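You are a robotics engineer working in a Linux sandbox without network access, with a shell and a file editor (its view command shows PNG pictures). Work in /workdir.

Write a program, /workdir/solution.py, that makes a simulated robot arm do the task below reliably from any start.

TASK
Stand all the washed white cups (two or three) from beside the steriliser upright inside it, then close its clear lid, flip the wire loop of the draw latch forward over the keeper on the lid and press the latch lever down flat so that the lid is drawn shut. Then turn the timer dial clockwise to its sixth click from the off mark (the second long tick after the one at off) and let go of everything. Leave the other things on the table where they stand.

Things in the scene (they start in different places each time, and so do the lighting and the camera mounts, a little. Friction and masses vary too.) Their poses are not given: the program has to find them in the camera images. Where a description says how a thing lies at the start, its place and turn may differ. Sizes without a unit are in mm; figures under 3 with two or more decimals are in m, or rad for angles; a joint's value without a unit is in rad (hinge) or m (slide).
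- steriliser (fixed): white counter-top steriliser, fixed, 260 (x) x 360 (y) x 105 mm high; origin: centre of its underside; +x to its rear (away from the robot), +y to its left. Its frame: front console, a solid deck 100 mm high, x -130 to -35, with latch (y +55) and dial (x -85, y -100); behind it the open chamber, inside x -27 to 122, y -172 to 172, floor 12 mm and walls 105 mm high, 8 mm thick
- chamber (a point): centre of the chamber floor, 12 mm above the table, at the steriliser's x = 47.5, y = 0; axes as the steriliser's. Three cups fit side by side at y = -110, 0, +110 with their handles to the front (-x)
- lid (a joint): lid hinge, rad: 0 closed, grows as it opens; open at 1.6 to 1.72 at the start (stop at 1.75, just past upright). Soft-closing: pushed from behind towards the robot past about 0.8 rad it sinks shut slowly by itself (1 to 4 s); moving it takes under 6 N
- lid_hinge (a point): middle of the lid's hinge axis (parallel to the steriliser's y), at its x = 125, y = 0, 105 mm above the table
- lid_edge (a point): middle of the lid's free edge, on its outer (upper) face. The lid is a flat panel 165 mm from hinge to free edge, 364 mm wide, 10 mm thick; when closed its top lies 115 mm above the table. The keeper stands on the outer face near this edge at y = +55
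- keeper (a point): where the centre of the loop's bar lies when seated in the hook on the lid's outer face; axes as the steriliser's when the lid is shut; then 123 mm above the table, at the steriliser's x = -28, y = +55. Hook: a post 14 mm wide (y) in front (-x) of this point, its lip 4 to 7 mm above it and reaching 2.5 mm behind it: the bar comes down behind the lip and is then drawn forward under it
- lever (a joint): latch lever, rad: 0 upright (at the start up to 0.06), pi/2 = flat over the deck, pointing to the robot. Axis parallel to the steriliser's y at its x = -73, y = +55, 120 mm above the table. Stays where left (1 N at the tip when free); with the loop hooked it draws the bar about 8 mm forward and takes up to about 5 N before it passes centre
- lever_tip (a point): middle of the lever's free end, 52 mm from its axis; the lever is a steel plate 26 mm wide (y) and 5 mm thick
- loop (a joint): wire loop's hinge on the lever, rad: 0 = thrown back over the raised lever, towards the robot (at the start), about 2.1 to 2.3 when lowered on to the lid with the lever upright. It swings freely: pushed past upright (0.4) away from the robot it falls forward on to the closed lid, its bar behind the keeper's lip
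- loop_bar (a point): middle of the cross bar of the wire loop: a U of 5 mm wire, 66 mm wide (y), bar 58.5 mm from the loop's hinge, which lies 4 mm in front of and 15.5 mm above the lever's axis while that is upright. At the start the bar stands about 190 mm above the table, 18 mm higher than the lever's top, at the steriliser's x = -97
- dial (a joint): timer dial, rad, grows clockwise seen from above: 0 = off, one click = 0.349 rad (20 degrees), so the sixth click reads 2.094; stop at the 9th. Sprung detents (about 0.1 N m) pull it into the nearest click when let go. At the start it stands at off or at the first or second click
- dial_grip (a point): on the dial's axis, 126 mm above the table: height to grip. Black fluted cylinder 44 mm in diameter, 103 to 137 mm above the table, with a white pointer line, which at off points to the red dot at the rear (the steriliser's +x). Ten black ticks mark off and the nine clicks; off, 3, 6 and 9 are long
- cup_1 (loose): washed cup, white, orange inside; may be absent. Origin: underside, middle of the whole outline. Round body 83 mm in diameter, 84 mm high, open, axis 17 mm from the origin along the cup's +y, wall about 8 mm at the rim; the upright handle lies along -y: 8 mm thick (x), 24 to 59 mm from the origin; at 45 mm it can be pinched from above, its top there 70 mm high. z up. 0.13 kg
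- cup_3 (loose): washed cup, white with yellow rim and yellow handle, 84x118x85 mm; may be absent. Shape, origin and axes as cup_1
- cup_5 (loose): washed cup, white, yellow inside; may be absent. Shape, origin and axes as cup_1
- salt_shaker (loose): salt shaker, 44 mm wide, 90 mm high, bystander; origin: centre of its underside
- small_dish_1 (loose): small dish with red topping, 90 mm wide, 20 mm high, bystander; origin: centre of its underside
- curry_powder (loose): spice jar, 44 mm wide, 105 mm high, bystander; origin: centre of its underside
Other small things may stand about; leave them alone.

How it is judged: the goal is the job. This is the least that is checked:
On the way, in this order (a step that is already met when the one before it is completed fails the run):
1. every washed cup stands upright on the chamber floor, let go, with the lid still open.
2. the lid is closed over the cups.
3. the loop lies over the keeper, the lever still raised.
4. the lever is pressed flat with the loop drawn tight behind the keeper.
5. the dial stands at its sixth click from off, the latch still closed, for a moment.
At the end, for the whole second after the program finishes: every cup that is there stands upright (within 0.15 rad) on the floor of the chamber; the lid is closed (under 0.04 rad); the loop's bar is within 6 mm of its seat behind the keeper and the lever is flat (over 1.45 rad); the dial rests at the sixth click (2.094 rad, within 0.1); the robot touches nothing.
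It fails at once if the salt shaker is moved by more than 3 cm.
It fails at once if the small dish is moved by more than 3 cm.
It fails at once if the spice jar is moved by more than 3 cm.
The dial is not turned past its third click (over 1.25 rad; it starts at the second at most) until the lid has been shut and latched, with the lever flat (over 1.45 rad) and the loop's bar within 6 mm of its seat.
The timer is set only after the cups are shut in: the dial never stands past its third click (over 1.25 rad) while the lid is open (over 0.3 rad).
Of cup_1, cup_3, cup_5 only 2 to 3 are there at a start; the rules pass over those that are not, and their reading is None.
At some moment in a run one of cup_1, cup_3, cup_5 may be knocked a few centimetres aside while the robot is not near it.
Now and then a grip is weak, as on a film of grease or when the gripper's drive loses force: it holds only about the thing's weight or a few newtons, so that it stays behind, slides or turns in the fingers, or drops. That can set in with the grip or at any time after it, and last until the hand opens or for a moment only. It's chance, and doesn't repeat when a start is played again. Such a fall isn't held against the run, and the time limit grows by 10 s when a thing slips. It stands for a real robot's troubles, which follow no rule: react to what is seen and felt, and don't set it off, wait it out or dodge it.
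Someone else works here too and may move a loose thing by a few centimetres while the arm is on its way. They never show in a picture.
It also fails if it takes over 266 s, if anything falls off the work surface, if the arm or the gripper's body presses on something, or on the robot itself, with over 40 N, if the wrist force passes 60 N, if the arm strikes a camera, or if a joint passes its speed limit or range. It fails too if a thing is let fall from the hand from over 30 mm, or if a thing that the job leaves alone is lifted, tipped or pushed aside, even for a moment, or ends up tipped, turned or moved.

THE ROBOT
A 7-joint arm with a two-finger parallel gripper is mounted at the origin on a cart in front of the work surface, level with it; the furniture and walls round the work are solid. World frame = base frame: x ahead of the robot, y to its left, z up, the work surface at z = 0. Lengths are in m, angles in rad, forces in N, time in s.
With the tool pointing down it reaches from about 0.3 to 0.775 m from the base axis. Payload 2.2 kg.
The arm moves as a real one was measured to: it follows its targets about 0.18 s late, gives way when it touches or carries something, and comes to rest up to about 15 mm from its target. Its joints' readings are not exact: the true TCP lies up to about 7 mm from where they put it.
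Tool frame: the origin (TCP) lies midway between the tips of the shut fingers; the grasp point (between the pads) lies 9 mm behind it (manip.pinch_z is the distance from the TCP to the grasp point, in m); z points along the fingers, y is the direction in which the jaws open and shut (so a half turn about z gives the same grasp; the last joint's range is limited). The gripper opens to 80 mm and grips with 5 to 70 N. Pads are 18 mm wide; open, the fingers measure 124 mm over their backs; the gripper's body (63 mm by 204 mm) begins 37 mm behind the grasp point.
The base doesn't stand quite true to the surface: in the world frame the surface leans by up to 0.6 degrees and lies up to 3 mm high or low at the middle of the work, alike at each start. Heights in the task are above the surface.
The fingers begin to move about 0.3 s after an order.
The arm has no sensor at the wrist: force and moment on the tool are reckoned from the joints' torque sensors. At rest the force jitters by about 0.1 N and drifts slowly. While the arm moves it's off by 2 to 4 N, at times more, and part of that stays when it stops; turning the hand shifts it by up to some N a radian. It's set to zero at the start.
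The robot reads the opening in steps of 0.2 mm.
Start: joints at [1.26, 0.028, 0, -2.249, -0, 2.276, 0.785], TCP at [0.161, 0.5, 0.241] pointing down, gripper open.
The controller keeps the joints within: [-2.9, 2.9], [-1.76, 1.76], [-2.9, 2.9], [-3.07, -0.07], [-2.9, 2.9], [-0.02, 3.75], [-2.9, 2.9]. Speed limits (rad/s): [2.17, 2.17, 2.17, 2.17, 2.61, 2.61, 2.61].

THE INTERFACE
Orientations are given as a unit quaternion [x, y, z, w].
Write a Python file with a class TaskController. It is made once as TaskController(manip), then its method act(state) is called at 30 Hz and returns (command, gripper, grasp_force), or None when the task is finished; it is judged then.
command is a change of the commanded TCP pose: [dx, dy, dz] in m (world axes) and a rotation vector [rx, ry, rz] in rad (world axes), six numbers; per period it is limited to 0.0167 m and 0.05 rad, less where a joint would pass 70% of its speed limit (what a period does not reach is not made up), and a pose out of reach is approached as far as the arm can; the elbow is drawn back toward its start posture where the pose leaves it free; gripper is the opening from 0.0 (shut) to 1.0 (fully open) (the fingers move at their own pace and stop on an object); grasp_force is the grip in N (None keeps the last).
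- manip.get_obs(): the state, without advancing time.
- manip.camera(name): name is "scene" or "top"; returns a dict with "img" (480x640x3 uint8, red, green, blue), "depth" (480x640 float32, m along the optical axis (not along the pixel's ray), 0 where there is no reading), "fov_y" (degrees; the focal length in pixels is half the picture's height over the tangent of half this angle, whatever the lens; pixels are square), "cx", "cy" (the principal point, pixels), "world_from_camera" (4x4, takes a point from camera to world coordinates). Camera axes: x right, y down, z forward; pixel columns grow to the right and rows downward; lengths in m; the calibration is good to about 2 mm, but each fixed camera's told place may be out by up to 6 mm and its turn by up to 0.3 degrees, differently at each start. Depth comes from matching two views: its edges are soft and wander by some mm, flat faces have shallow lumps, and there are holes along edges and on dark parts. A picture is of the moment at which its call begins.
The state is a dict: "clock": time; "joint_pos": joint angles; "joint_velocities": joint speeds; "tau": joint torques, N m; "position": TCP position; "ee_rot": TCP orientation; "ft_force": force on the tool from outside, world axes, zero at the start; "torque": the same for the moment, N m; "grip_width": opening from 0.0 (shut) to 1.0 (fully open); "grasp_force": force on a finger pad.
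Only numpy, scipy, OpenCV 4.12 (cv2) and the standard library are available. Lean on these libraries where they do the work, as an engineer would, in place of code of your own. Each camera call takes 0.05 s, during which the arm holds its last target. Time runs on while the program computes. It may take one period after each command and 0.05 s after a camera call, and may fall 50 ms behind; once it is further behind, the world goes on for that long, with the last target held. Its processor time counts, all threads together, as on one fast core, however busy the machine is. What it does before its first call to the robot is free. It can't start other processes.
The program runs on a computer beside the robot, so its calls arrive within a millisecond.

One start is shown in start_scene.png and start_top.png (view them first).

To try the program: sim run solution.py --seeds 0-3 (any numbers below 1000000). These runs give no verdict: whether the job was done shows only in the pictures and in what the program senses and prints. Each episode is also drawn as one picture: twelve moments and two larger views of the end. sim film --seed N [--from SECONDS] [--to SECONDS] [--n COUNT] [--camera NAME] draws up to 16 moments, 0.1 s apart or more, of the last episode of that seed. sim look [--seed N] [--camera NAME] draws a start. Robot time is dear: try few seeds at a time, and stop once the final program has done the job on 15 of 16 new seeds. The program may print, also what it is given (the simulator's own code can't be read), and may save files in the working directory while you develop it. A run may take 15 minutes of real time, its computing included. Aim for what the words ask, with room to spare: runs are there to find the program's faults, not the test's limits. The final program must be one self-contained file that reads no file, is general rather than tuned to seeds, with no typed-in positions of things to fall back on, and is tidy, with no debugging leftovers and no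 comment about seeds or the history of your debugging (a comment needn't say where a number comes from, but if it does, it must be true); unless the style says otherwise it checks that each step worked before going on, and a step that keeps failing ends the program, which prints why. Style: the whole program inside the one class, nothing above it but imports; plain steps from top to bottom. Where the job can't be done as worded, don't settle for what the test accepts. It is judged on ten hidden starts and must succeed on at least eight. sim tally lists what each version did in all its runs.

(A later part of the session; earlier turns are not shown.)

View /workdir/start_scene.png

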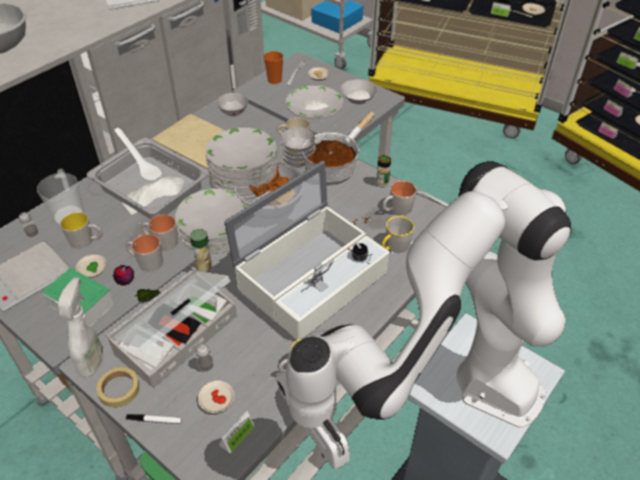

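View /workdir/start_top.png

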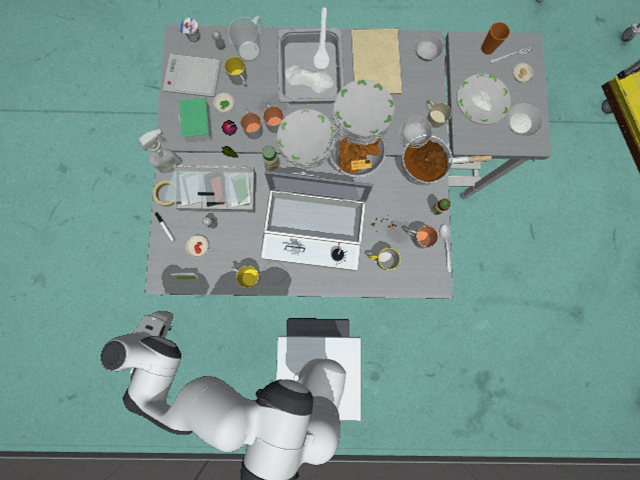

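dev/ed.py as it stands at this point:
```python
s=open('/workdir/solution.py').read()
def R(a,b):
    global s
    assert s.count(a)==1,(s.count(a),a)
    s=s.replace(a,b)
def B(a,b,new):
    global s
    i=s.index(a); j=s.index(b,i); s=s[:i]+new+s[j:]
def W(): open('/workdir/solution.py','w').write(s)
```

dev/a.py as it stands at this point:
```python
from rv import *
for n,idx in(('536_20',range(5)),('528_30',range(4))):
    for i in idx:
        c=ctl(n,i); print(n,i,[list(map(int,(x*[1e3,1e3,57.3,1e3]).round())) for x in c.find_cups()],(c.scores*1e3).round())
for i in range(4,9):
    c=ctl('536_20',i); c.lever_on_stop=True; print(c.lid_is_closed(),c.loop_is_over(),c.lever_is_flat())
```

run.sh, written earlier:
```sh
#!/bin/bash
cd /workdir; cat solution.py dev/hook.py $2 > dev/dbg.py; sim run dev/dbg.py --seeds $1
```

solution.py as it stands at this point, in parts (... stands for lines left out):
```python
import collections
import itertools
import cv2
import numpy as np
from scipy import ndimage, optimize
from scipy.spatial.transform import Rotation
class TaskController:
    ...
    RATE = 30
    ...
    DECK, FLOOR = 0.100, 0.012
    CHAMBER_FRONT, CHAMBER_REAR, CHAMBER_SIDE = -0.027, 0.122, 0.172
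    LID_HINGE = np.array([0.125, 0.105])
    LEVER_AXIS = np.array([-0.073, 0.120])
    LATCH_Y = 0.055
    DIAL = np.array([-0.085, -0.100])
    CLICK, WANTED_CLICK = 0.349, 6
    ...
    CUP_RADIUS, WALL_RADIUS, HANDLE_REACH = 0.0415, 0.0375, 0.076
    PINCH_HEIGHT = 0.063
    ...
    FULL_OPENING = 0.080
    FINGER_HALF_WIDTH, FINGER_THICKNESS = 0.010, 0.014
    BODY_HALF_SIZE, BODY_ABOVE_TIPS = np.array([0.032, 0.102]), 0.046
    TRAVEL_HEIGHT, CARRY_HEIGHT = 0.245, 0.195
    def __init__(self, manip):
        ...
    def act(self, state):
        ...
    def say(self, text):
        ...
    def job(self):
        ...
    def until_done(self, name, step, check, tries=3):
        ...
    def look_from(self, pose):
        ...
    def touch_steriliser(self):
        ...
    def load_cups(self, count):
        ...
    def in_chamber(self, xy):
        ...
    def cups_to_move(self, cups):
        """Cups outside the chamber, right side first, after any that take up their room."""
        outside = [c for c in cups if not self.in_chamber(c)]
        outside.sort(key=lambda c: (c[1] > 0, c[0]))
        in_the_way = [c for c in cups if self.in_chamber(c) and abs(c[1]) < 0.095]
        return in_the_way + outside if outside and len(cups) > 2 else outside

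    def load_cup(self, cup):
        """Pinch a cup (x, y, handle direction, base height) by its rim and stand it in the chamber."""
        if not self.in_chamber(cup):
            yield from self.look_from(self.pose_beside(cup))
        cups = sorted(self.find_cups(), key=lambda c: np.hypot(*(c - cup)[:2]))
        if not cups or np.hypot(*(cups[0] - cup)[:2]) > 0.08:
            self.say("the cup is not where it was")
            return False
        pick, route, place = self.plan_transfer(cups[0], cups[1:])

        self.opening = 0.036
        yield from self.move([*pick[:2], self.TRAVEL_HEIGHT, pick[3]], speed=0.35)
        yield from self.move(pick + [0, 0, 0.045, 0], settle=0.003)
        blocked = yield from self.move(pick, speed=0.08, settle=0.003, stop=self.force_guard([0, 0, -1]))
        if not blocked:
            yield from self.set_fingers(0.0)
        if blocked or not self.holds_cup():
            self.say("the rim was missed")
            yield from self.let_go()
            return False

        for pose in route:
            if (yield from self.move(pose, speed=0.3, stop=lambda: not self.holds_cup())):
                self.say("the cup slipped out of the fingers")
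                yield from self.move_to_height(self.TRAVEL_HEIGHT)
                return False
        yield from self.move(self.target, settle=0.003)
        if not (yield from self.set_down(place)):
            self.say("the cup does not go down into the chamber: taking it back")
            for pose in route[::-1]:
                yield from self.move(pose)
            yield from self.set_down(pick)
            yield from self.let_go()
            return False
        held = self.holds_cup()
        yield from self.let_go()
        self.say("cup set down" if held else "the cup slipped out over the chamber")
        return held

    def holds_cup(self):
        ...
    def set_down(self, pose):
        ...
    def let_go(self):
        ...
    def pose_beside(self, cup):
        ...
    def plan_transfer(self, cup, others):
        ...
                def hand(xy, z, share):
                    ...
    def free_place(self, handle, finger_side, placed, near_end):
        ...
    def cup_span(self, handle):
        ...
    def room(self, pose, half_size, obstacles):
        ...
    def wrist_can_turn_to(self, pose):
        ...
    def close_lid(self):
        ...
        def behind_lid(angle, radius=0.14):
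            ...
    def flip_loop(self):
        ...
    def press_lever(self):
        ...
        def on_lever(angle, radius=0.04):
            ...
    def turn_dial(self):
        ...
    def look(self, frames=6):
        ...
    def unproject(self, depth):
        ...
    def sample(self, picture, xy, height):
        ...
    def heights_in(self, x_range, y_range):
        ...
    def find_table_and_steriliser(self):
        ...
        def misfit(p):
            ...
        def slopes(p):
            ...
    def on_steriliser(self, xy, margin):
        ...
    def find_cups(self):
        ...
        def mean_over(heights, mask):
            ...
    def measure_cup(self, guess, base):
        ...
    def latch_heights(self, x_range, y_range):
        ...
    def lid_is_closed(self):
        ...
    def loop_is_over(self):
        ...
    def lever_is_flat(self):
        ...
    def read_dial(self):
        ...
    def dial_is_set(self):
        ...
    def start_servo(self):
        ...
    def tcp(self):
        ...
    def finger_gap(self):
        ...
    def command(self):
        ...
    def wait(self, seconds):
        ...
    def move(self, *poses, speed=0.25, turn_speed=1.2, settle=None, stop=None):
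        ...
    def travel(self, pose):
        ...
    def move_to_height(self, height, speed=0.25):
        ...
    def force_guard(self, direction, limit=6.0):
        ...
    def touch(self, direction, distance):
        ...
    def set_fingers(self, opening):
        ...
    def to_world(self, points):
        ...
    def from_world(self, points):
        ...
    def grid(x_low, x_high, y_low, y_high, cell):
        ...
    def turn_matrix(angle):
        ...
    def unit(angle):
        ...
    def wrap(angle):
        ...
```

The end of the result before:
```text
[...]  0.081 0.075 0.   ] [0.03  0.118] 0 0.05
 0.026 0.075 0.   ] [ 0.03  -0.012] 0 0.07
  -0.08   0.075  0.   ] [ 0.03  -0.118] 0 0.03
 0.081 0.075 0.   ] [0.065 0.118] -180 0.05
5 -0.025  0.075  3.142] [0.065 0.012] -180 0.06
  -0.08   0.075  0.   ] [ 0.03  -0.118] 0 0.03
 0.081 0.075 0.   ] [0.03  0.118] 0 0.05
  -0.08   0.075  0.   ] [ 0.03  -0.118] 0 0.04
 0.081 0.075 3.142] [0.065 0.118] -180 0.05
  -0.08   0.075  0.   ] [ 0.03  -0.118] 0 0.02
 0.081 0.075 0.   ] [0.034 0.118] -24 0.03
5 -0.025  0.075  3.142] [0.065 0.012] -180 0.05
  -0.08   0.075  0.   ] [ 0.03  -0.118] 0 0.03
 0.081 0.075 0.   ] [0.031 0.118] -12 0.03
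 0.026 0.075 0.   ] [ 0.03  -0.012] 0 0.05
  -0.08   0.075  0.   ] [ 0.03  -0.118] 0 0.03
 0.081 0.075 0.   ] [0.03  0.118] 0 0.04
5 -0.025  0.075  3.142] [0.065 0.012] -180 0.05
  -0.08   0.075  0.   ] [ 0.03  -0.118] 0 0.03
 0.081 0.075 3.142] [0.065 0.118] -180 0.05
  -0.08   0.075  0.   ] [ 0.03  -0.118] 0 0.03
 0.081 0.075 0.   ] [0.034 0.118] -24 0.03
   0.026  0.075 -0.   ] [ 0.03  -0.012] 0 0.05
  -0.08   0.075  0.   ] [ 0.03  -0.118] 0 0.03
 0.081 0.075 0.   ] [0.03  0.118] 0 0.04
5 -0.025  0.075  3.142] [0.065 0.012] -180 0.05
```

```bash
cd /workdir/dev; python3 - <<'E'
from ed import *
R("""        seen = np.clip(self.sample(self.points[..., 2], places, 0.08), 0, 0.09)
        loose = np.where(self.on_steriliser(places, 0.008), 0, seen)
""","""        heights = np.clip(self.points[..., 2], 0, 0.09)
        seen = self.sample(heights, places, 0.08)
        loose = self.sample(heights * ~self.on_steriliser(self.points, 0.006), places, 0.08)
""")
B("        ring = np.array([mean_over","        score[np.linalg","""        ring, loose_ring, around = (np.array([mean_over(picture, s & (np.abs(radius - r) < 0.004)) for s in sectors])
                                    for picture, r in ((seen, 0.038), (loose, 0.038), (loose, 0.053)))
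        score = np.minimum(np.sort(ring, axis=0)[:2].mean(axis=0) - mean_over(seen, radius < 0.012),
                           np.sort(loose_ring - around, axis=0)[3:7].mean(axis=0))
""")
R("self.on_steriliser(places, 0.028)","self.on_steriliser(places, 0.034)")
R("peaks = (score == ndimage.maximum_filter(score, 21)) & (score > 0.018)","peaks = (score == ndimage.maximum_filter(score, 35)) & (score > 0.016)")
R("(score == ndimage.maximum_filter(score, 21)) & (score > 0.005)","(score == ndimage.maximum_filter(score, 35)) & (score > 0.005)")
B("        heights = [np.median(self.latch","\n    def loop_is","""        edge, middle = (np.median(self.latch_heights(x, (-0.2, -0.05))) for x in ((-0.03, -0.01), (0.02, 0.08)))
        self.say(f"lid {edge:.4f} {middle:.4f}")
        return abs(edge - 0.115) < 0.0045 and abs(middle - 0.113) < 0.01
""")
W()
E
cat >> a.py <<'E'
class M:
    def __init__(s,d): s.d=d; s.i=0
    def camera(s,n): s.i+=1; return s.d[n][s.i%4]
for n in range(12):
    d=load(n); c=solution.TaskController(M(d)); c.find_table_and_steriliser(); print(len(c.find_cups()),np.sort(c.scores*1e3).round())
E
python3 a.py | grep -v " s  "
```

```text
536_20 0 [[-149, 319, 120, 0], [-146, -318, 126, 0], [33, -413, 76, 0]] [31. 31. 35.  6.  9.]
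536_20 1 [[-149, 319, 120, 0], [-146, -318, 126, 0], [33, -412, 76, 0]] [32. 29. 35.  6.  8.]
536_20 2 [[-149, 319, 120, 0], [30, -119, 6, 12], [33, -413, 76, 0]] [31. 28. 36.  5. 11.]
536_20 3 [[-149, 319, 120, 0], [15, -110, 0, 12], [35, 117, 316, 12]] [32. 28. 26.  7.  6. 10.]
536_20 4 [[15, -111, 0, 12], [35, 117, 316, 12], [68, 15, 172, 12]] [28. 25. 30.  7.  6.  8.  8.]
528_30 0 [[-173, 335, 84, 0], [-94, -455, 92, 0], [215, -149, 324, 0]] [32. 42.  6. 18.]
528_30 1 [[-173, 335, 84, 0], [-94, -455, 92, 0], [215, -147, 324, 0]] [30. 40.  6. 19.]
528_30 2 [[-173, 335, 84, 0], [31, -112, 14, 12]] [31. 30.  6. 16.]
528_30 3 [[14, 131, 356, 12], [31, -112, 14, 12], [215, -150, 326, 0]] [27. 27.  7. 18.]
False False False
True False False
True True False
True True True
True True True
3 [ 5.  5. 11. 30. 30. 36.]
3 [ 6. 18. 30. 39.]
4 [12. 17. 23. 31. 32.]
3 [ 5.  5.  8.  9. 24. 31. 35.]
2 [ 9. 27. 31.]
2 [10. 12. 31. 37.]
3 [ 8.  8. 11. 25. 30. 35.]
3 [11. 30. 36. 37.]
4 [ 6.  9. 18. 28. 29. 39.]
3 [ 8. 13. 27. 32. 35.]
4 [ 6. 18. 24. 31. 37.]
4 [ 6.  7. 17. 34. 35. 36.]
```

```bash
cd /workdir/dev; python3 - <<'E'
from ed import *
R("""        score[self.on_steriliser(places, 0.034)] = 0
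""","""        behind_lid = (places[..., 0] > self.CHAMBER_REAR) & (np.abs(places[..., 1]) < 0.215)
        score[self.on_steriliser(places, 0.034) | behind_lid] = 0
""")
R("(score > 0.016)","(score > 0.017)")
W()
E
python3 a.py | grep -v " s  " | tail -12; time ./run.sh 1-4
```

```text
3 [ 5.  5. 30. 30. 36.]
2 [ 6. 30. 39.]
3 [23. 31. 32.]
3 [24. 31. 35.]
2 [27. 31.]
2 [12. 31. 37.]
3 [ 8.  8. 25. 30. 35.]
3 [30. 36. 37.]
3 [ 6. 28. 29. 39.]
2 [32. 35.]
3 [24. 31. 37.]
3 [ 6. 34. 35. 36.]
seed 1: ran (92.14 s, 3.11 s of it while the program computed)
  peaks (forces smoothed over 0.04 s; joint_speed as a share of its limit): {'wrist_N': 19.86, 'joint_speed': 0.54}; upsets: ['cup_5 knocked at 46.1 s']
  printed:
            cups [[-173.0, 335.0, 84.0, 0.0], [-94.0, -455.0, 92.0, 0.0]] [32. 42.  6.]
      0.0 s  2 cups found
     13.0 s  arm offset [ 8.4 -7.1  6. ] mm
            cups [[-173.0, 335.0, 84.0, 0.0], [-94.0, -455.0, 92.0, 0.0]] [32. 42.  6.]
            cups [[-174.0, 335.0, 84.0, 0.0], [-94.0, -454.0, 92.0, 0.0]] [33. 39.  6.]
            pick [-0.132 -0.456  0.063  1.606] place [ 0.03  -0.08   0.075 -0.   ]
     30.2 s  cup set down
            cups [[-173.0, 336.0, 84.0, 0.0], [31.0, -114.0, 14.0, 12.0]] [34. 28.  7.]
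            pick [-0.136  0.332  0.063  1.466] place [0.03  0.081 0.075 0.   ]
     46.2 s  cup set down
            cups [[14.0, 132.0, 352.0, 12.0], [30.0, -114.0, 14.0, 12.0]] [26. 26.  6.]
     48.5 s  2 cups stand in the chamber
     60.2 s  lid 0.1140 0.1114
     60.2 s  lid closed
     66.3 s  loop 0.1041 [0.1236 0.1214]
     66.3 s  loop over the keeper
     74.5 s  lever pressed to [-0.1045  0.0545  0.1213 -0.0019]
     76.4 s  lever 0.1231
     76.4 s  loop 0.1238 [0.1144 0.115 ]
     76.4 s  lid 0.1143 0.1113
     76.4 s  lever flat
     76.4 s  dial reads 2.0 clicks 0.97
     89.6 s  dial reads 5.8 clicks 0.96
     89.6 s  dial set
    /workdir/data/r_528_30.pkl
seed 2: ran (107.75 s, 4.48 s of it while the program computed)
  peaks (forces smoothed over 0.04 s; joint_speed as a share of its limit): {'wrist_N': 19.3, 'joint_speed': 0.55}; upsets: ['cup_1 was moved 19 mm at 18.3 s', 'cup_3 knocked at 61.5 s']
  printed:
            cups [[-190.0, 291.0, 96.0, 0.0], [114.0, -405.0, 94.0, 0.0]] [37. 32. 14.]
      0.0 s  2 cups found
     13.6 s  arm offset [ 0.3 -3.3  1.2] mm
            cups [[-190.0, 291.0, 96.0, 0.0], [114.0, -405.0, 94.0, 0.0]] [37. 32. 14.]
            cups [[-191.0, 291.0, 94.0, 0.0], [113.0, -404.0, 94.0, 0.0]] [34. 31. 12.]
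            pick [ 0.076 -0.407  0.063  1.641] place [ 0.03  -0.08   0.075  0.   ]
     20.2 s  the rim was missed
            cups [[-190.0, 291.0, 96.0, 0.0], [139.0, -411.0, 96.0, 0.0]] [35. 33. 11.]
            cups [[-190.0, 291.0, 94.0, 0.0], [140.0, -411.0, 94.0, 0.0]] [33. 37. 15.]
            pick [ 0.176 -0.4    0.063  1.85 ] place [ 0.064 -0.08   0.075  3.142]
     44.8 s  cup set down
            cups [[-190.0, 291.0, 96.0, 0.0], [64.0, -115.0, 164.0, 12.0]] [38. 27. 13.]
            pick [-0.228  0.287  0.063  1.676] place [0.065 0.081 0.075 3.142]
     61.6 s  cup set down
            cups [[50.0, 133.0, 174.0, 12.0], [63.0, -115.0, 164.0, 12.0]] [36. 27. 11.]
     64.9 s  2 cups stand in the chamber
     76.7 s  lid 0.1133 0.1105
     76.7 s  lid closed
     82.7 s  loop 0.1050 [0.1215 0.12  ]
     82.7 s  loop over the keeper
     90.2 s  lever pressed to [-0.1048  0.0543  0.122  -0.0024]
     92.1 s  lever 0.1243
     92.1 s  loop 0.1244 [0.1123 0.1125]
     92.1 s  lid 0.1137 0.1106
     92.1 s  lever flat
     92.1 s  dial reads 2.2 clicks 0.97
    105.2 s  dial reads 6.0 clicks 0.96
    105.2 s  dial set
    /workdir/data/r_549_52.pkl
seed 3: ran (54.03 s, 2.36 s of it while the program computed)
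  peaks (forces smoothed over 0.04 s; joint_speed as a share of its limit): {'wrist_N': 16.25, 'joint_speed': 0.54}; upsets: ['cup_1 was moved 25 mm at 2.3 s', 'cup_5 knocked at 32.6 s']
  printed:
            cups [[-135.0, 292.0, 76.0, 0.0], [-59.0, -294.0, 116.0, 0.0], [50.0, -330.0, 88.0, 0.0]] [24. 30. 33.]
      0.0 s  3 cups found
     14.6 s  arm offset [3.  1.3 0.1] mm
            cups [[-135.0, 292.0, 76.0, 0.0], [-59.0, -294.0, 116.0, 0.0], [50.0, -330.0, 88.0, 0.0]] [24. 30. 33.]
            cups [[-148.0, 313.0, 76.0, 0.0], [-59.0, -294.0, 116.0, 0.0], [50.0, -330.0, 90.0, 0.0]] [29. 31. 37.]
            pick [-0.092 -0.311  0.063  2.025] place [ 0.03  -0.08   0.075  0.   ]
     31.6 s  cup set down
            cups [[-148.0, 314.0, 76.0, 0.0], [17.0, -48.0, 8.0, 12.0], [50.0, -331.0, 90.0, 0.0]] [29. 30. 33.]
            pick [ 0.088 -0.331  0.063  1.571] place [0.03  0.081 0.075 0.   ]
     49.6 s  cup set down
            cups [[-148.0, 313.0, 76.0, 0.0], [17.0, -48.0, 8.0, 12.0], [28.0, 117.0, 354.0, 12.0]] [30. 30. 31.]
    Stopped at 52 s: there is no room to move the cup
    /workdir/data/r_539_-22.pkl
seed 4: ran (97.72 s, 3.25 s of it while the program computed)
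  peaks (forces smoothed over 0.04 s; joint_speed as a share of its limit): {'wrist_N': 18.56, 'joint_speed': 0.57}
  printed:
            cups [[-200.0, -242.0, 122.0, 0.0], [-18.0, -291.0, 112.0, 0.0]] [30. 33.]
      0.0 s  2 cups found
     13.9 s  arm offset [ 9.8 -3.3  7. ] mm
            cups [[-200.0, -242.0, 122.0, 0.0], [-18.0, -291.0, 112.0, 0.0]] [30. 33.]
            cups [[-200.0, -242.0, 122.0, 0.0], [-18.0, -291.0, 114.0, 0.0]] [30. 32.]
            pick [-0.232 -0.262  0.063  2.129] place [ 0.03  -0.08   0.075  0.   ]
     31.0 s  cup set down
            cups [[-18.0, -291.0, 112.0, 0.0], [31.0, -113.0, 8.0, 12.0]] [31. 30.]
            pick [ 0.016 -0.277  0.063  1.955] place [0.03  0.081 0.075 0.   ]
     49.7 s  cup set down
            cups [[28.0, 120.0, 356.0, 12.0], [31.0, -114.0, 8.0, 12.0]] [24. 32.]
     52.1 s  2 cups stand in the chamber
     64.2 s  lid 0.1137 0.1109
     64.2 s  lid closed
     70.7 s  loop 0.1031 [0.1155 0.1173]
     70.7 s  loop over the keeper
     78.8 s  lever pressed to [-0.1047  0.0547  0.1214 -0.0004]
     81.0 s  lever 0.1215
     81.0 s  loop 0.1223 [0.1101 0.1109]
     81.0 s  lid 0.1130 0.1109
     81.0 s  lever flat
     81.0 s  dial reads 1.2 clicks 0.95
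     95.4 s  dial reads 5.8 clicks 0.96
     95.4 s  dial set
    /workdir/data/r_545_-17.pkl
seed 1 drawn, picture: /workdir/pics/film_20_1.png
seed 2 drawn, picture: /workdir/pics/film_20_2.png
seed 3 drawn, picture: /workdir/pics/film_20_3.png
seed 4 drawn, picture: /workdir/pics/film_20_4.png
4 run

real	4m45.516s
user	0m0.038s
sys	0m0.017s
```

```bash
cd /workdir/dev; python3 - <<'E'
from ed import *
R("abs(c[1]) < 0.095]","abs(c[1]) < 0.09]")
R("""        pick, route, place = self.plan_transfer(""","""        if not self.in_chamber(cup) and any(map(self.in_chamber, self.cups_to_move(cups))):
            self.say("a cup in the chamber has shifted and takes up the room")
            return False
        pick, route, place = self.plan_transfer(""")
W()
E
sed -i "s/print('        cups'.*; return c/return c/" hook.py
cat >> hook.py <<'E'
    def say(s,t):
        if not t.startswith(('lid 0','loop 0','lever 0')): super().say(t)
    def cups_to_move(s,c):
        print('        cups',[list(map(int,(x*[1e3,1e3,57.3,1e3]).round())) for x in c], (getattr(s,'scores',np.zeros(0))*1e3).round()); return super().cups_to_move(c)
E
time ./run.sh 3,5-11
```

```text
seed 3: ran (136.54 s, 6.11 s of it while the program computed)
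  peaks (forces smoothed over 0.04 s; joint_speed as a share of its limit): {'wrist_N': 16.35, 'joint_speed': 0.54}; upsets: ['cup_1 was moved 25 mm at 2.1 s', 'cup_5 knocked at 32.6 s']
  printed:
      0.0 s  3 cups found
     14.4 s  arm offset [3.2 1.8 0.2] mm
            cups [[-137, 292, 76, 0], [-58, -293, 116, 0], [50, -330, 88, 0]] [26. 29. 34.]
            cups [[-58, -294, 116, 0], [50, -330, 88, 0], [-149, 313, 76, 0]] [30. 28. 37.]
            pick [-0.092 -0.31   0.063  2.025] place [ 0.03  -0.08   0.075  0.   ]
     31.2 s  cup set down
            cups [[50, -330, 88, 0], [17, -47, 10, 12], [-149, 313, 76, 0]] [27. 23. 37.]
     33.8 s  a cup in the chamber has shifted and takes up the room
            cups [[-149, 313, 76, 0], [17, -48, 10, 12], [50, -330, 88, 0]] [29. 30. 34.]
            cups [[-149, 313, 76, 0], [17, -48, 10, 12], [50, -330, 88, 0]] [29. 30. 34.]
            pick [ 0.018 -0.011  0.075 -0.035] place [ 0.031 -0.08   0.075  0.   ]
     53.6 s  cup set down
            cups [[50, -330, 90, 0], [30, -116, 18, 12], [-150, 313, 76, 0]] [29. 25. 35. 10.]
            pick [ 0.088 -0.33   0.063  1.571] place [0.03  0.081 0.075 0.   ]
     71.9 s  cup set down
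            cups [[-149, 313, 78, 0], [28, 118, 354, 12], [30, -116, 18, 12]] [29. 33. 25.]
            pick [-0.186  0.321  0.063  1.361] place [0.03  0.028 0.075 0.   ]
     88.1 s  cup set down
            cups [[28, 118, 354, 12], [30, -116, 18, 12], [34, -6, 354, 12]] [33. 27. 23.]
     90.7 s  3 cups stand in the chamber
    102.8 s  lid closed
    109.5 s  loop over the keeper
    117.5 s  lever pressed to [-0.1045  0.0545  0.123   0.0031]
    119.7 s  lever flat
    119.7 s  dial reads 2.2 clicks 0.97
    133.3 s  dial reads 5.8 clicks 0.95
    133.3 s  dial set
    /workdir/data/r_539_-22.pkl
seed 5: ran (110.85 s, 4.75 s of it while the program computed)
  peaks (forces smoothed over 0.04 s; joint_speed as a share of its limit): {'wrist_N': 18.7, 'joint_speed': 0.55}; upsets: ['cup_5 knocked at 62.3 s']
  printed:
      0.0 s  3 cups found
     13.2 s  arm offset [ 5.2 -0.4  4.3] mm
            cups [[-121, -411, 70, 0], [-116, 328, 102, 0], [-6, -296, 80, 0]] [36. 26. 31.  6.]
            cups [[-121, -411, 70, 0], [-7, -296, 78, 0], [-117, 328, 102, 0]] [36. 26. 30.  5.]
            pick [-0.156 -0.398  0.063  1.222] place [ 0.03  -0.08   0.075  0.   ]
     28.8 s  cup set down
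            cups [[-7, -296, 78, 0], [-121, -411, 70, 0], [30, -114, 8, 12], [-116, 328, 102, 0]] [36. 29. 30. 28.  5.]
            pick [ 0.03  -0.304  0.063  1.361] place [0.03  0.081 0.075 0.   ]
     46.1 s  cup set down
            cups [[-116, 329, 102, 0], [32, 121, 340, 12], [30, -115, 10, 12]] [29. 29. 22.  5.]
            pick [-0.153  0.321  0.063  1.78 ] place [ 0.065 -0.023  0.075  3.142]
     62.4 s  cup set down
            cups [[30, -115, 10, 12], [31, 122, 340, 12], [80, -19, 186, 12]] [13. 28. 27. 32.]
     66.0 s  3 cups stand in the chamber
     78.0 s  lid closed
     84.2 s  loop over the keeper
     91.9 s  lever pressed to [-0.1047  0.0545  0.1223 -0.0015]
     93.9 s  lever flat
     93.9 s  dial reads 1.2 clicks 0.95
    108.1 s  dial reads 5.7 clicks 0.96
    108.1 s  dial set
    /workdir/data/r_548_31.pkl
seed 6: ran (111.02 s, 4.58 s of it while the program computed)
  peaks (forces smoothed over 0.04 s; joint_speed as a share of its limit): {'wrist_N': 17.95, 'joint_speed': 0.54}; upsets: ['cup_1 knocked at 19.3 s']
  printed:
      0.0 s  3 cups found
     13.1 s  arm offset [ 3.1 -0.8  0.4] mm
            cups [[-132, -401, 96, 0], [-109, 265, 100, 0], [53, -354, 84, 0]] [26. 30. 35.  9.  5.]
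            cups [[-132, -400, 96, 0], [53, -353, 84, 0], [-109, 265, 100, 0]] [27. 29. 34.  9.  7.]
            pick [-0.169 -0.404  0.063  1.676] place [ 0.03  -0.08   0.075  0.   ]
     30.2 s  cup set down
            cups [[65, -291, 84, 0], [31, -117, 2, 12], [-109, 265, 100, 0]] [31. 26. 13. 30.  9.  5.]
            pick [ 0.103 -0.295  0.063  1.466] place [0.03  0.081 0.075 0.   ]
     47.9 s  cup set down
            cups [[-110, 265, 100, 0], [30, 119, 350, 12], [31, -117, 2, 12]] [34. 25. 24.  9.  5.]
            pick [-0.147  0.258  0.063  1.745] place [ 0.065 -0.025  0.075  3.142]
     63.7 s  cup set down
            cups [[30, -117, 0, 12], [30, 119, 348, 12], [62, 15, 178, 12]] [24. 21. 30.  9. 15.  6.]
     67.3 s  3 cups stand in the chamber
     78.9 s  lid closed
     85.2 s  loop over the keeper
     93.1 s  lever pressed to [-0.1045  0.0545  0.1229 -0.0012]
     95.0 s  lever flat
     95.0 s  dial reads 2.2 clicks 0.98
    108.4 s  dial reads 5.9 clicks 0.97
    108.4 s  dial set
    /workdir/data/r_520_37.pkl
seed 7: ran (123.54 s, 6.44 s of it while the program computed)
  peaks (forces smoothed over 0.04 s; joint_speed as a share of its limit): {'wrist_N': 20.06, 'joint_speed': 0.55}; upsets: ['cup_3 knocked at 29.5 s']
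  printed:
      0.0 s  3 cups found
     14.5 s  arm offset [ 1.6 -3.8 -2.7] mm
            cups [[-142, -354, 102, 0], [-110, 332, 78, 0], [28, -340, 66, 0]] [35. 30. 34.]
            cups [[-141, -354, 104, 0], [28, -340, 66, 0], [-110, 332, 78, 0]] [37. 31. 35.  5.]
            pick [-0.178 -0.363  0.063  1.815] place [ 0.03  -0.08   0.075  0.   ]
     31.6 s  cup set down
     34.1 s  the cup is not where it was
            cups [[-111, 332, 78, 0], [-23, -365, 66, 0], [30, -115, 6, 12]] [29. 34. 21.  9.]
            cups [[-111, 332, 78, 0], [-23, -365, 66, 0], [30, -115, 6, 12]] [29. 34. 21.  9.]
            cups [[-23, -366, 68, 0], [30, -115, 4, 12], [-111, 332, 78, 0]] [30. 35. 23.  5.]
            pick [ 0.015 -0.364  0.063  1.606] place [0.034 0.081 0.075 0.   ]
     58.9 s  cup set down
            cups [[-110, 332, 78, 0], [29, 117, 330, 12], [30, -115, 4, 12]] [27. 26. 32. 10.]
            pick [-0.147  0.34   0.063  1.361] place [0.03  0.028 0.075 0.   ]
     74.6 s  cup set down
            cups [[30, -115, 4, 12], [28, 117, 332, 12], [33, -7, 354, 12]] [27. 30. 29. 11.  5.]
     77.1 s  3 cups stand in the chamber
     89.3 s  lid closed
     95.9 s  loop over the keeper
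    104.1 s  lever pressed to [-0.1044  0.0547  0.1221 -0.0002]
    106.2 s  lever flat
    106.2 s  dial reads 2.2 clicks 0.97
    119.9 s  dial reads 5.8 clicks 0.96
    119.9 s  dial set
    /workdir/data/r_526_-10.pkl
seed 8: ran (108.31 s, 4.11 s of it while the program computed)
  peaks (forces smoothed over 0.04 s; joint_speed as a share of its limit): {'wrist_N': 17.98, 'joint_speed': 0.58}; upsets: ['cup_5 knocked at 15.3 s', 'cup_3 was moved 16 mm at 35.6 s']
  printed:
      0.0 s  2 cups found
     14.7 s  arm offset [ 5.1 -1.6  0. ] mm
            cups [[-207, -259, 78, 0], [-7, 468, 84, 0]] [32. 36.]
            cups [[-195, -185, 74, 0], [-7, 469, 84, 0]] [28. 35.]
            pick [-0.218 -0.155  0.063  0.663] place [ 0.038 -0.08   0.075  0.   ]
     31.2 s  cup set down
            cups [[-7, 468, 84, 0], [37, -116, 42, 12]] [36. 31.]
            pick [-0.045  0.472  0.063  1.466] place [0.065 0.081 0.075 3.142]
     37.4 s  the rim was missed
            cups [[8, 482, 90, 0], [37, -116, 42, 12]] [44. 35.]
            cups [[8, 482, 90, 0], [37, -116, 42, 12]] [44. 35.]
            cups [[8, 482, 90, 0], [37, -116, 42, 12]] [43. 33.]
            pick [-0.03   0.482  0.063  1.571] place [0.065 0.081 0.075 3.142]
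     57.4 s  cup set down
            cups [[37, -116, 42, 12], [63, 120, 174, 12]] [33. 31.]
     61.1 s  2 cups stand in the chamber
     73.3 s  lid closed
     80.3 s  loop over the keeper
     88.5 s  lever pressed to [-0.1048  0.0549  0.1219  0.0019]
     90.8 s  lever flat
     90.8 s  dial reads -0.2 clicks 0.92
    106.2 s  dial reads 5.8 clicks 0.95
    106.2 s  dial set
    /workdir/data/r_556_-46.pkl
seed 9: ran (140.52 s, 5.92 s of it while the program computed)
  peaks (forces smoothed over 0.04 s; joint_speed as a share of its limit): {'wrist_N': 17.34, 'joint_speed': 0.55}; upsets: ['cup_5 knocked at 38.3 s', 'cup_1 was moved 22 mm at 73.5 s']
  printed:
      0.0 s  3 cups found
     14.4 s  arm offset [-3.1 -3.7  4.7] mm
            cups [[-124, -331, 112, 0], [-93, 252, 74, 0], [1, -386, 70, 0]] [31. 26. 36.  6.]
            cups [[-124, -331, 112, 0], [1, -385, 72, 0], [-92, 253, 74, 0]] [31. 28. 35.]
            pick [-0.159 -0.345  0.063  1.955] place [ 0.03  -0.08   0.075  0.   ]
     31.8 s  cup set down
            cups [[1, -385, 72, 0], [31, -115, 0, 12], [-93, 252, 74, 0]] [28. 35. 22.  5.]
            pick [ 0.038 -0.381  0.063  1.676] place [0.034 0.081 0.075 0.   ]
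     50.2 s  cup set down
            cups [[-93, 252, 74, 0], [30, 119, 328, 12], [22, -84, 12, 12]] [26. 28. 30. 13.]
     52.5 s  a cup in the chamber has shifted and takes up the room
            cups [[-93, 252, 74, 0], [22, -83, 12, 12], [30, 119, 328, 12]] [25. 31. 29.  5. 11.  5.]
            cups [[-93, 252, 74, 0], [22, -83, 12, 12], [30, 119, 328, 12]] [25. 31. 29.  5. 11.  5.]
            pick [ 0.022 -0.046  0.075  0.   ] place [ 0.031 -0.08   0.075  0.   ]
     69.5 s  cup set down
            cups [[-93, 253, 74, 0], [30, 119, 330, 12], [32, -114, 18, 12]] [27. 30. 24. 12.  7.]
            pick [-0.129  0.263  0.063  1.292] place [ 0.03   0.03   0.075 -0.   ]
     74.6 s  the rim was missed
            cups [[-111, 244, 76, 0], [30, 119, 328, 12], [32, -113, 18, 12]] [22. 26. 25. 12.  7.]
            cups [[-111, 244, 76, 0], [30, 119, 328, 12], [32, -113, 18, 12]] [22. 26. 25. 12.  7.]
            cups [[-111, 244, 76, 0], [31, 120, 328, 12], [32, -114, 18, 12]] [25. 24. 28. 11.]
            pick [-0.147  0.253  0.063  1.326] place [0.03  0.028 0.075 0.   ]
     94.5 s  cup set down
            cups [[32, -114, 18, 12], [30, 119, 330, 12], [37, -6, 6, 12]] [24. 24. 25. 13.  6.]
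     96.9 s  3 cups stand in the chamber
    108.6 s  lid closed
    114.8 s  loop over the keeper
    122.7 s  lever pressed to [-0.1045  0.0546  0.122   0.0067]
    124.7 s  lever flat
    124.7 s  dial reads 2.2 clicks 0.96
    138.1 s  dial reads 6.0 clicks 0.97
    138.1 s  dial set
    /workdir/data/r_537_19.pkl
seed 10: stopped at 37.97 s: the arm or the gripper's body pressed on something with over 40 N (arm wrist1 on lid_c0) (37.97 s, 2.17 s of it while the program computed)
  peaks (forces smoothed over 0.04 s; joint_speed as a share of its limit): {'wrist_N': 18.46, 'joint_speed': 0.54}; upsets: ['cup_3 knocked at 15.9 s']
  printed:
      0.0 s  3 cups found
     14.1 s  arm offset [ 3.9 -3.2  7.3] mm
            cups [[-145, 340, 92, 0], [-103, -309, 84, 0], [98, -283, 106, 0]] [28. 28. 39.  6.]
            cups [[-103, -308, 84, 0], [144, -291, 102, 0], [-145, 340, 92, 0]] [28. 29. 38. 13.  6.]
            pick [-0.14  -0.304  0.063  1.466] place [ 0.03  -0.08   0.075  0.   ]
     29.7 s  cup set down
            cups [[143, -291, 102, 0], [30, -114, 8, 12], [-103, -308, 84, 0], [-144, 340, 92, 0]] [30. 29. 21. 36. 11.]
            pick [ 0.177 -0.275  0.063  1.99 ] place [0.031 0.081 0.075 0.   ]
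seed 11: ran (109.52 s, 3.48 s of it while the program computed)
  peaks (forces smoothed over 0.04 s; joint_speed as a share of its limit): {'wrist_N': 19.79, 'joint_speed': 0.54}; upsets: ['cup_5 knocked at 22.7 s']
  printed:
      0.0 s  3 cups found
     12.6 s  arm offset [12.4  2.2  4.2] mm
            cups [[-150, 351, 94, 0], [-99, -383, 84, 0], [132, -284, 108, 0]] [34. 35. 35.  7.]
            cups [[-99, -383, 86, 0], [132, -284, 108, 0], [-150, 351, 94, 0]] [35. 31. 36.  6.]
            pick [-0.136 -0.381  0.063  1.501] place [ 0.03  -0.08   0.075  0.   ]
     29.4 s  cup set down
            cups [[184, -261, 242, 0], [31, -112, 4, 12], [-99, -383, 86, 0], [-150, 350, 94, 0]] [36. 31.  5. 31.  7. 26.]
            pick [ 0.147 -0.251  0.063  1.292] place [ 0.064  0.134  0.075 -0.   ]
     46.5 s  cup set down
            cups [[-149, 351, 94, 0], [63, 99, 224, 12], [30, -112, 4, 12]] [33. 34. 26.  7.]
            pick [-0.187  0.348  0.063  1.641] place [ 0.065 -0.041  0.075  3.142]
     62.7 s  cup set down
            cups [[31, -112, 4, 12], [64, 99, 282, 12], [67, 3, 184, 12]] [32. 32. 27.  6.]
     66.2 s  3 cups stand in the chamber
     77.8 s  lid closed
     83.8 s  loop over the keeper
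     91.4 s  lever pressed to [-0.1047  0.0541  0.1225 -0.0021]
     93.3 s  lever flat
     93.3 s  dial reads 1.1 clicks 0.97
    107.4 s  dial reads 5.9 clicks 0.96
    107.4 s  dial set
    /workdir/data/r_537_42.pkl
seed 3 drawn, picture: /workdir/pics/film_28_3.png
seed 5 drawn, picture: /workdir/pics/film_28_5.png
seed 6 drawn, picture: /workdir/pics/film_28_6.png
seed 7 drawn, picture: /workdir/pics/film_28_7.png
seed 8 drawn, picture: /workdir/pics/film_28_8.png
seed 9 drawn, picture: /workdir/pics/film_28_9.png
seed 10 drawn, picture: /workdir/pics/film_28_10.png
seed 11 drawn, picture: /workdir/pics/film_28_11.png
8 run

real	13m3.232s
user	0m0.041s
sys	0m0.018s
```

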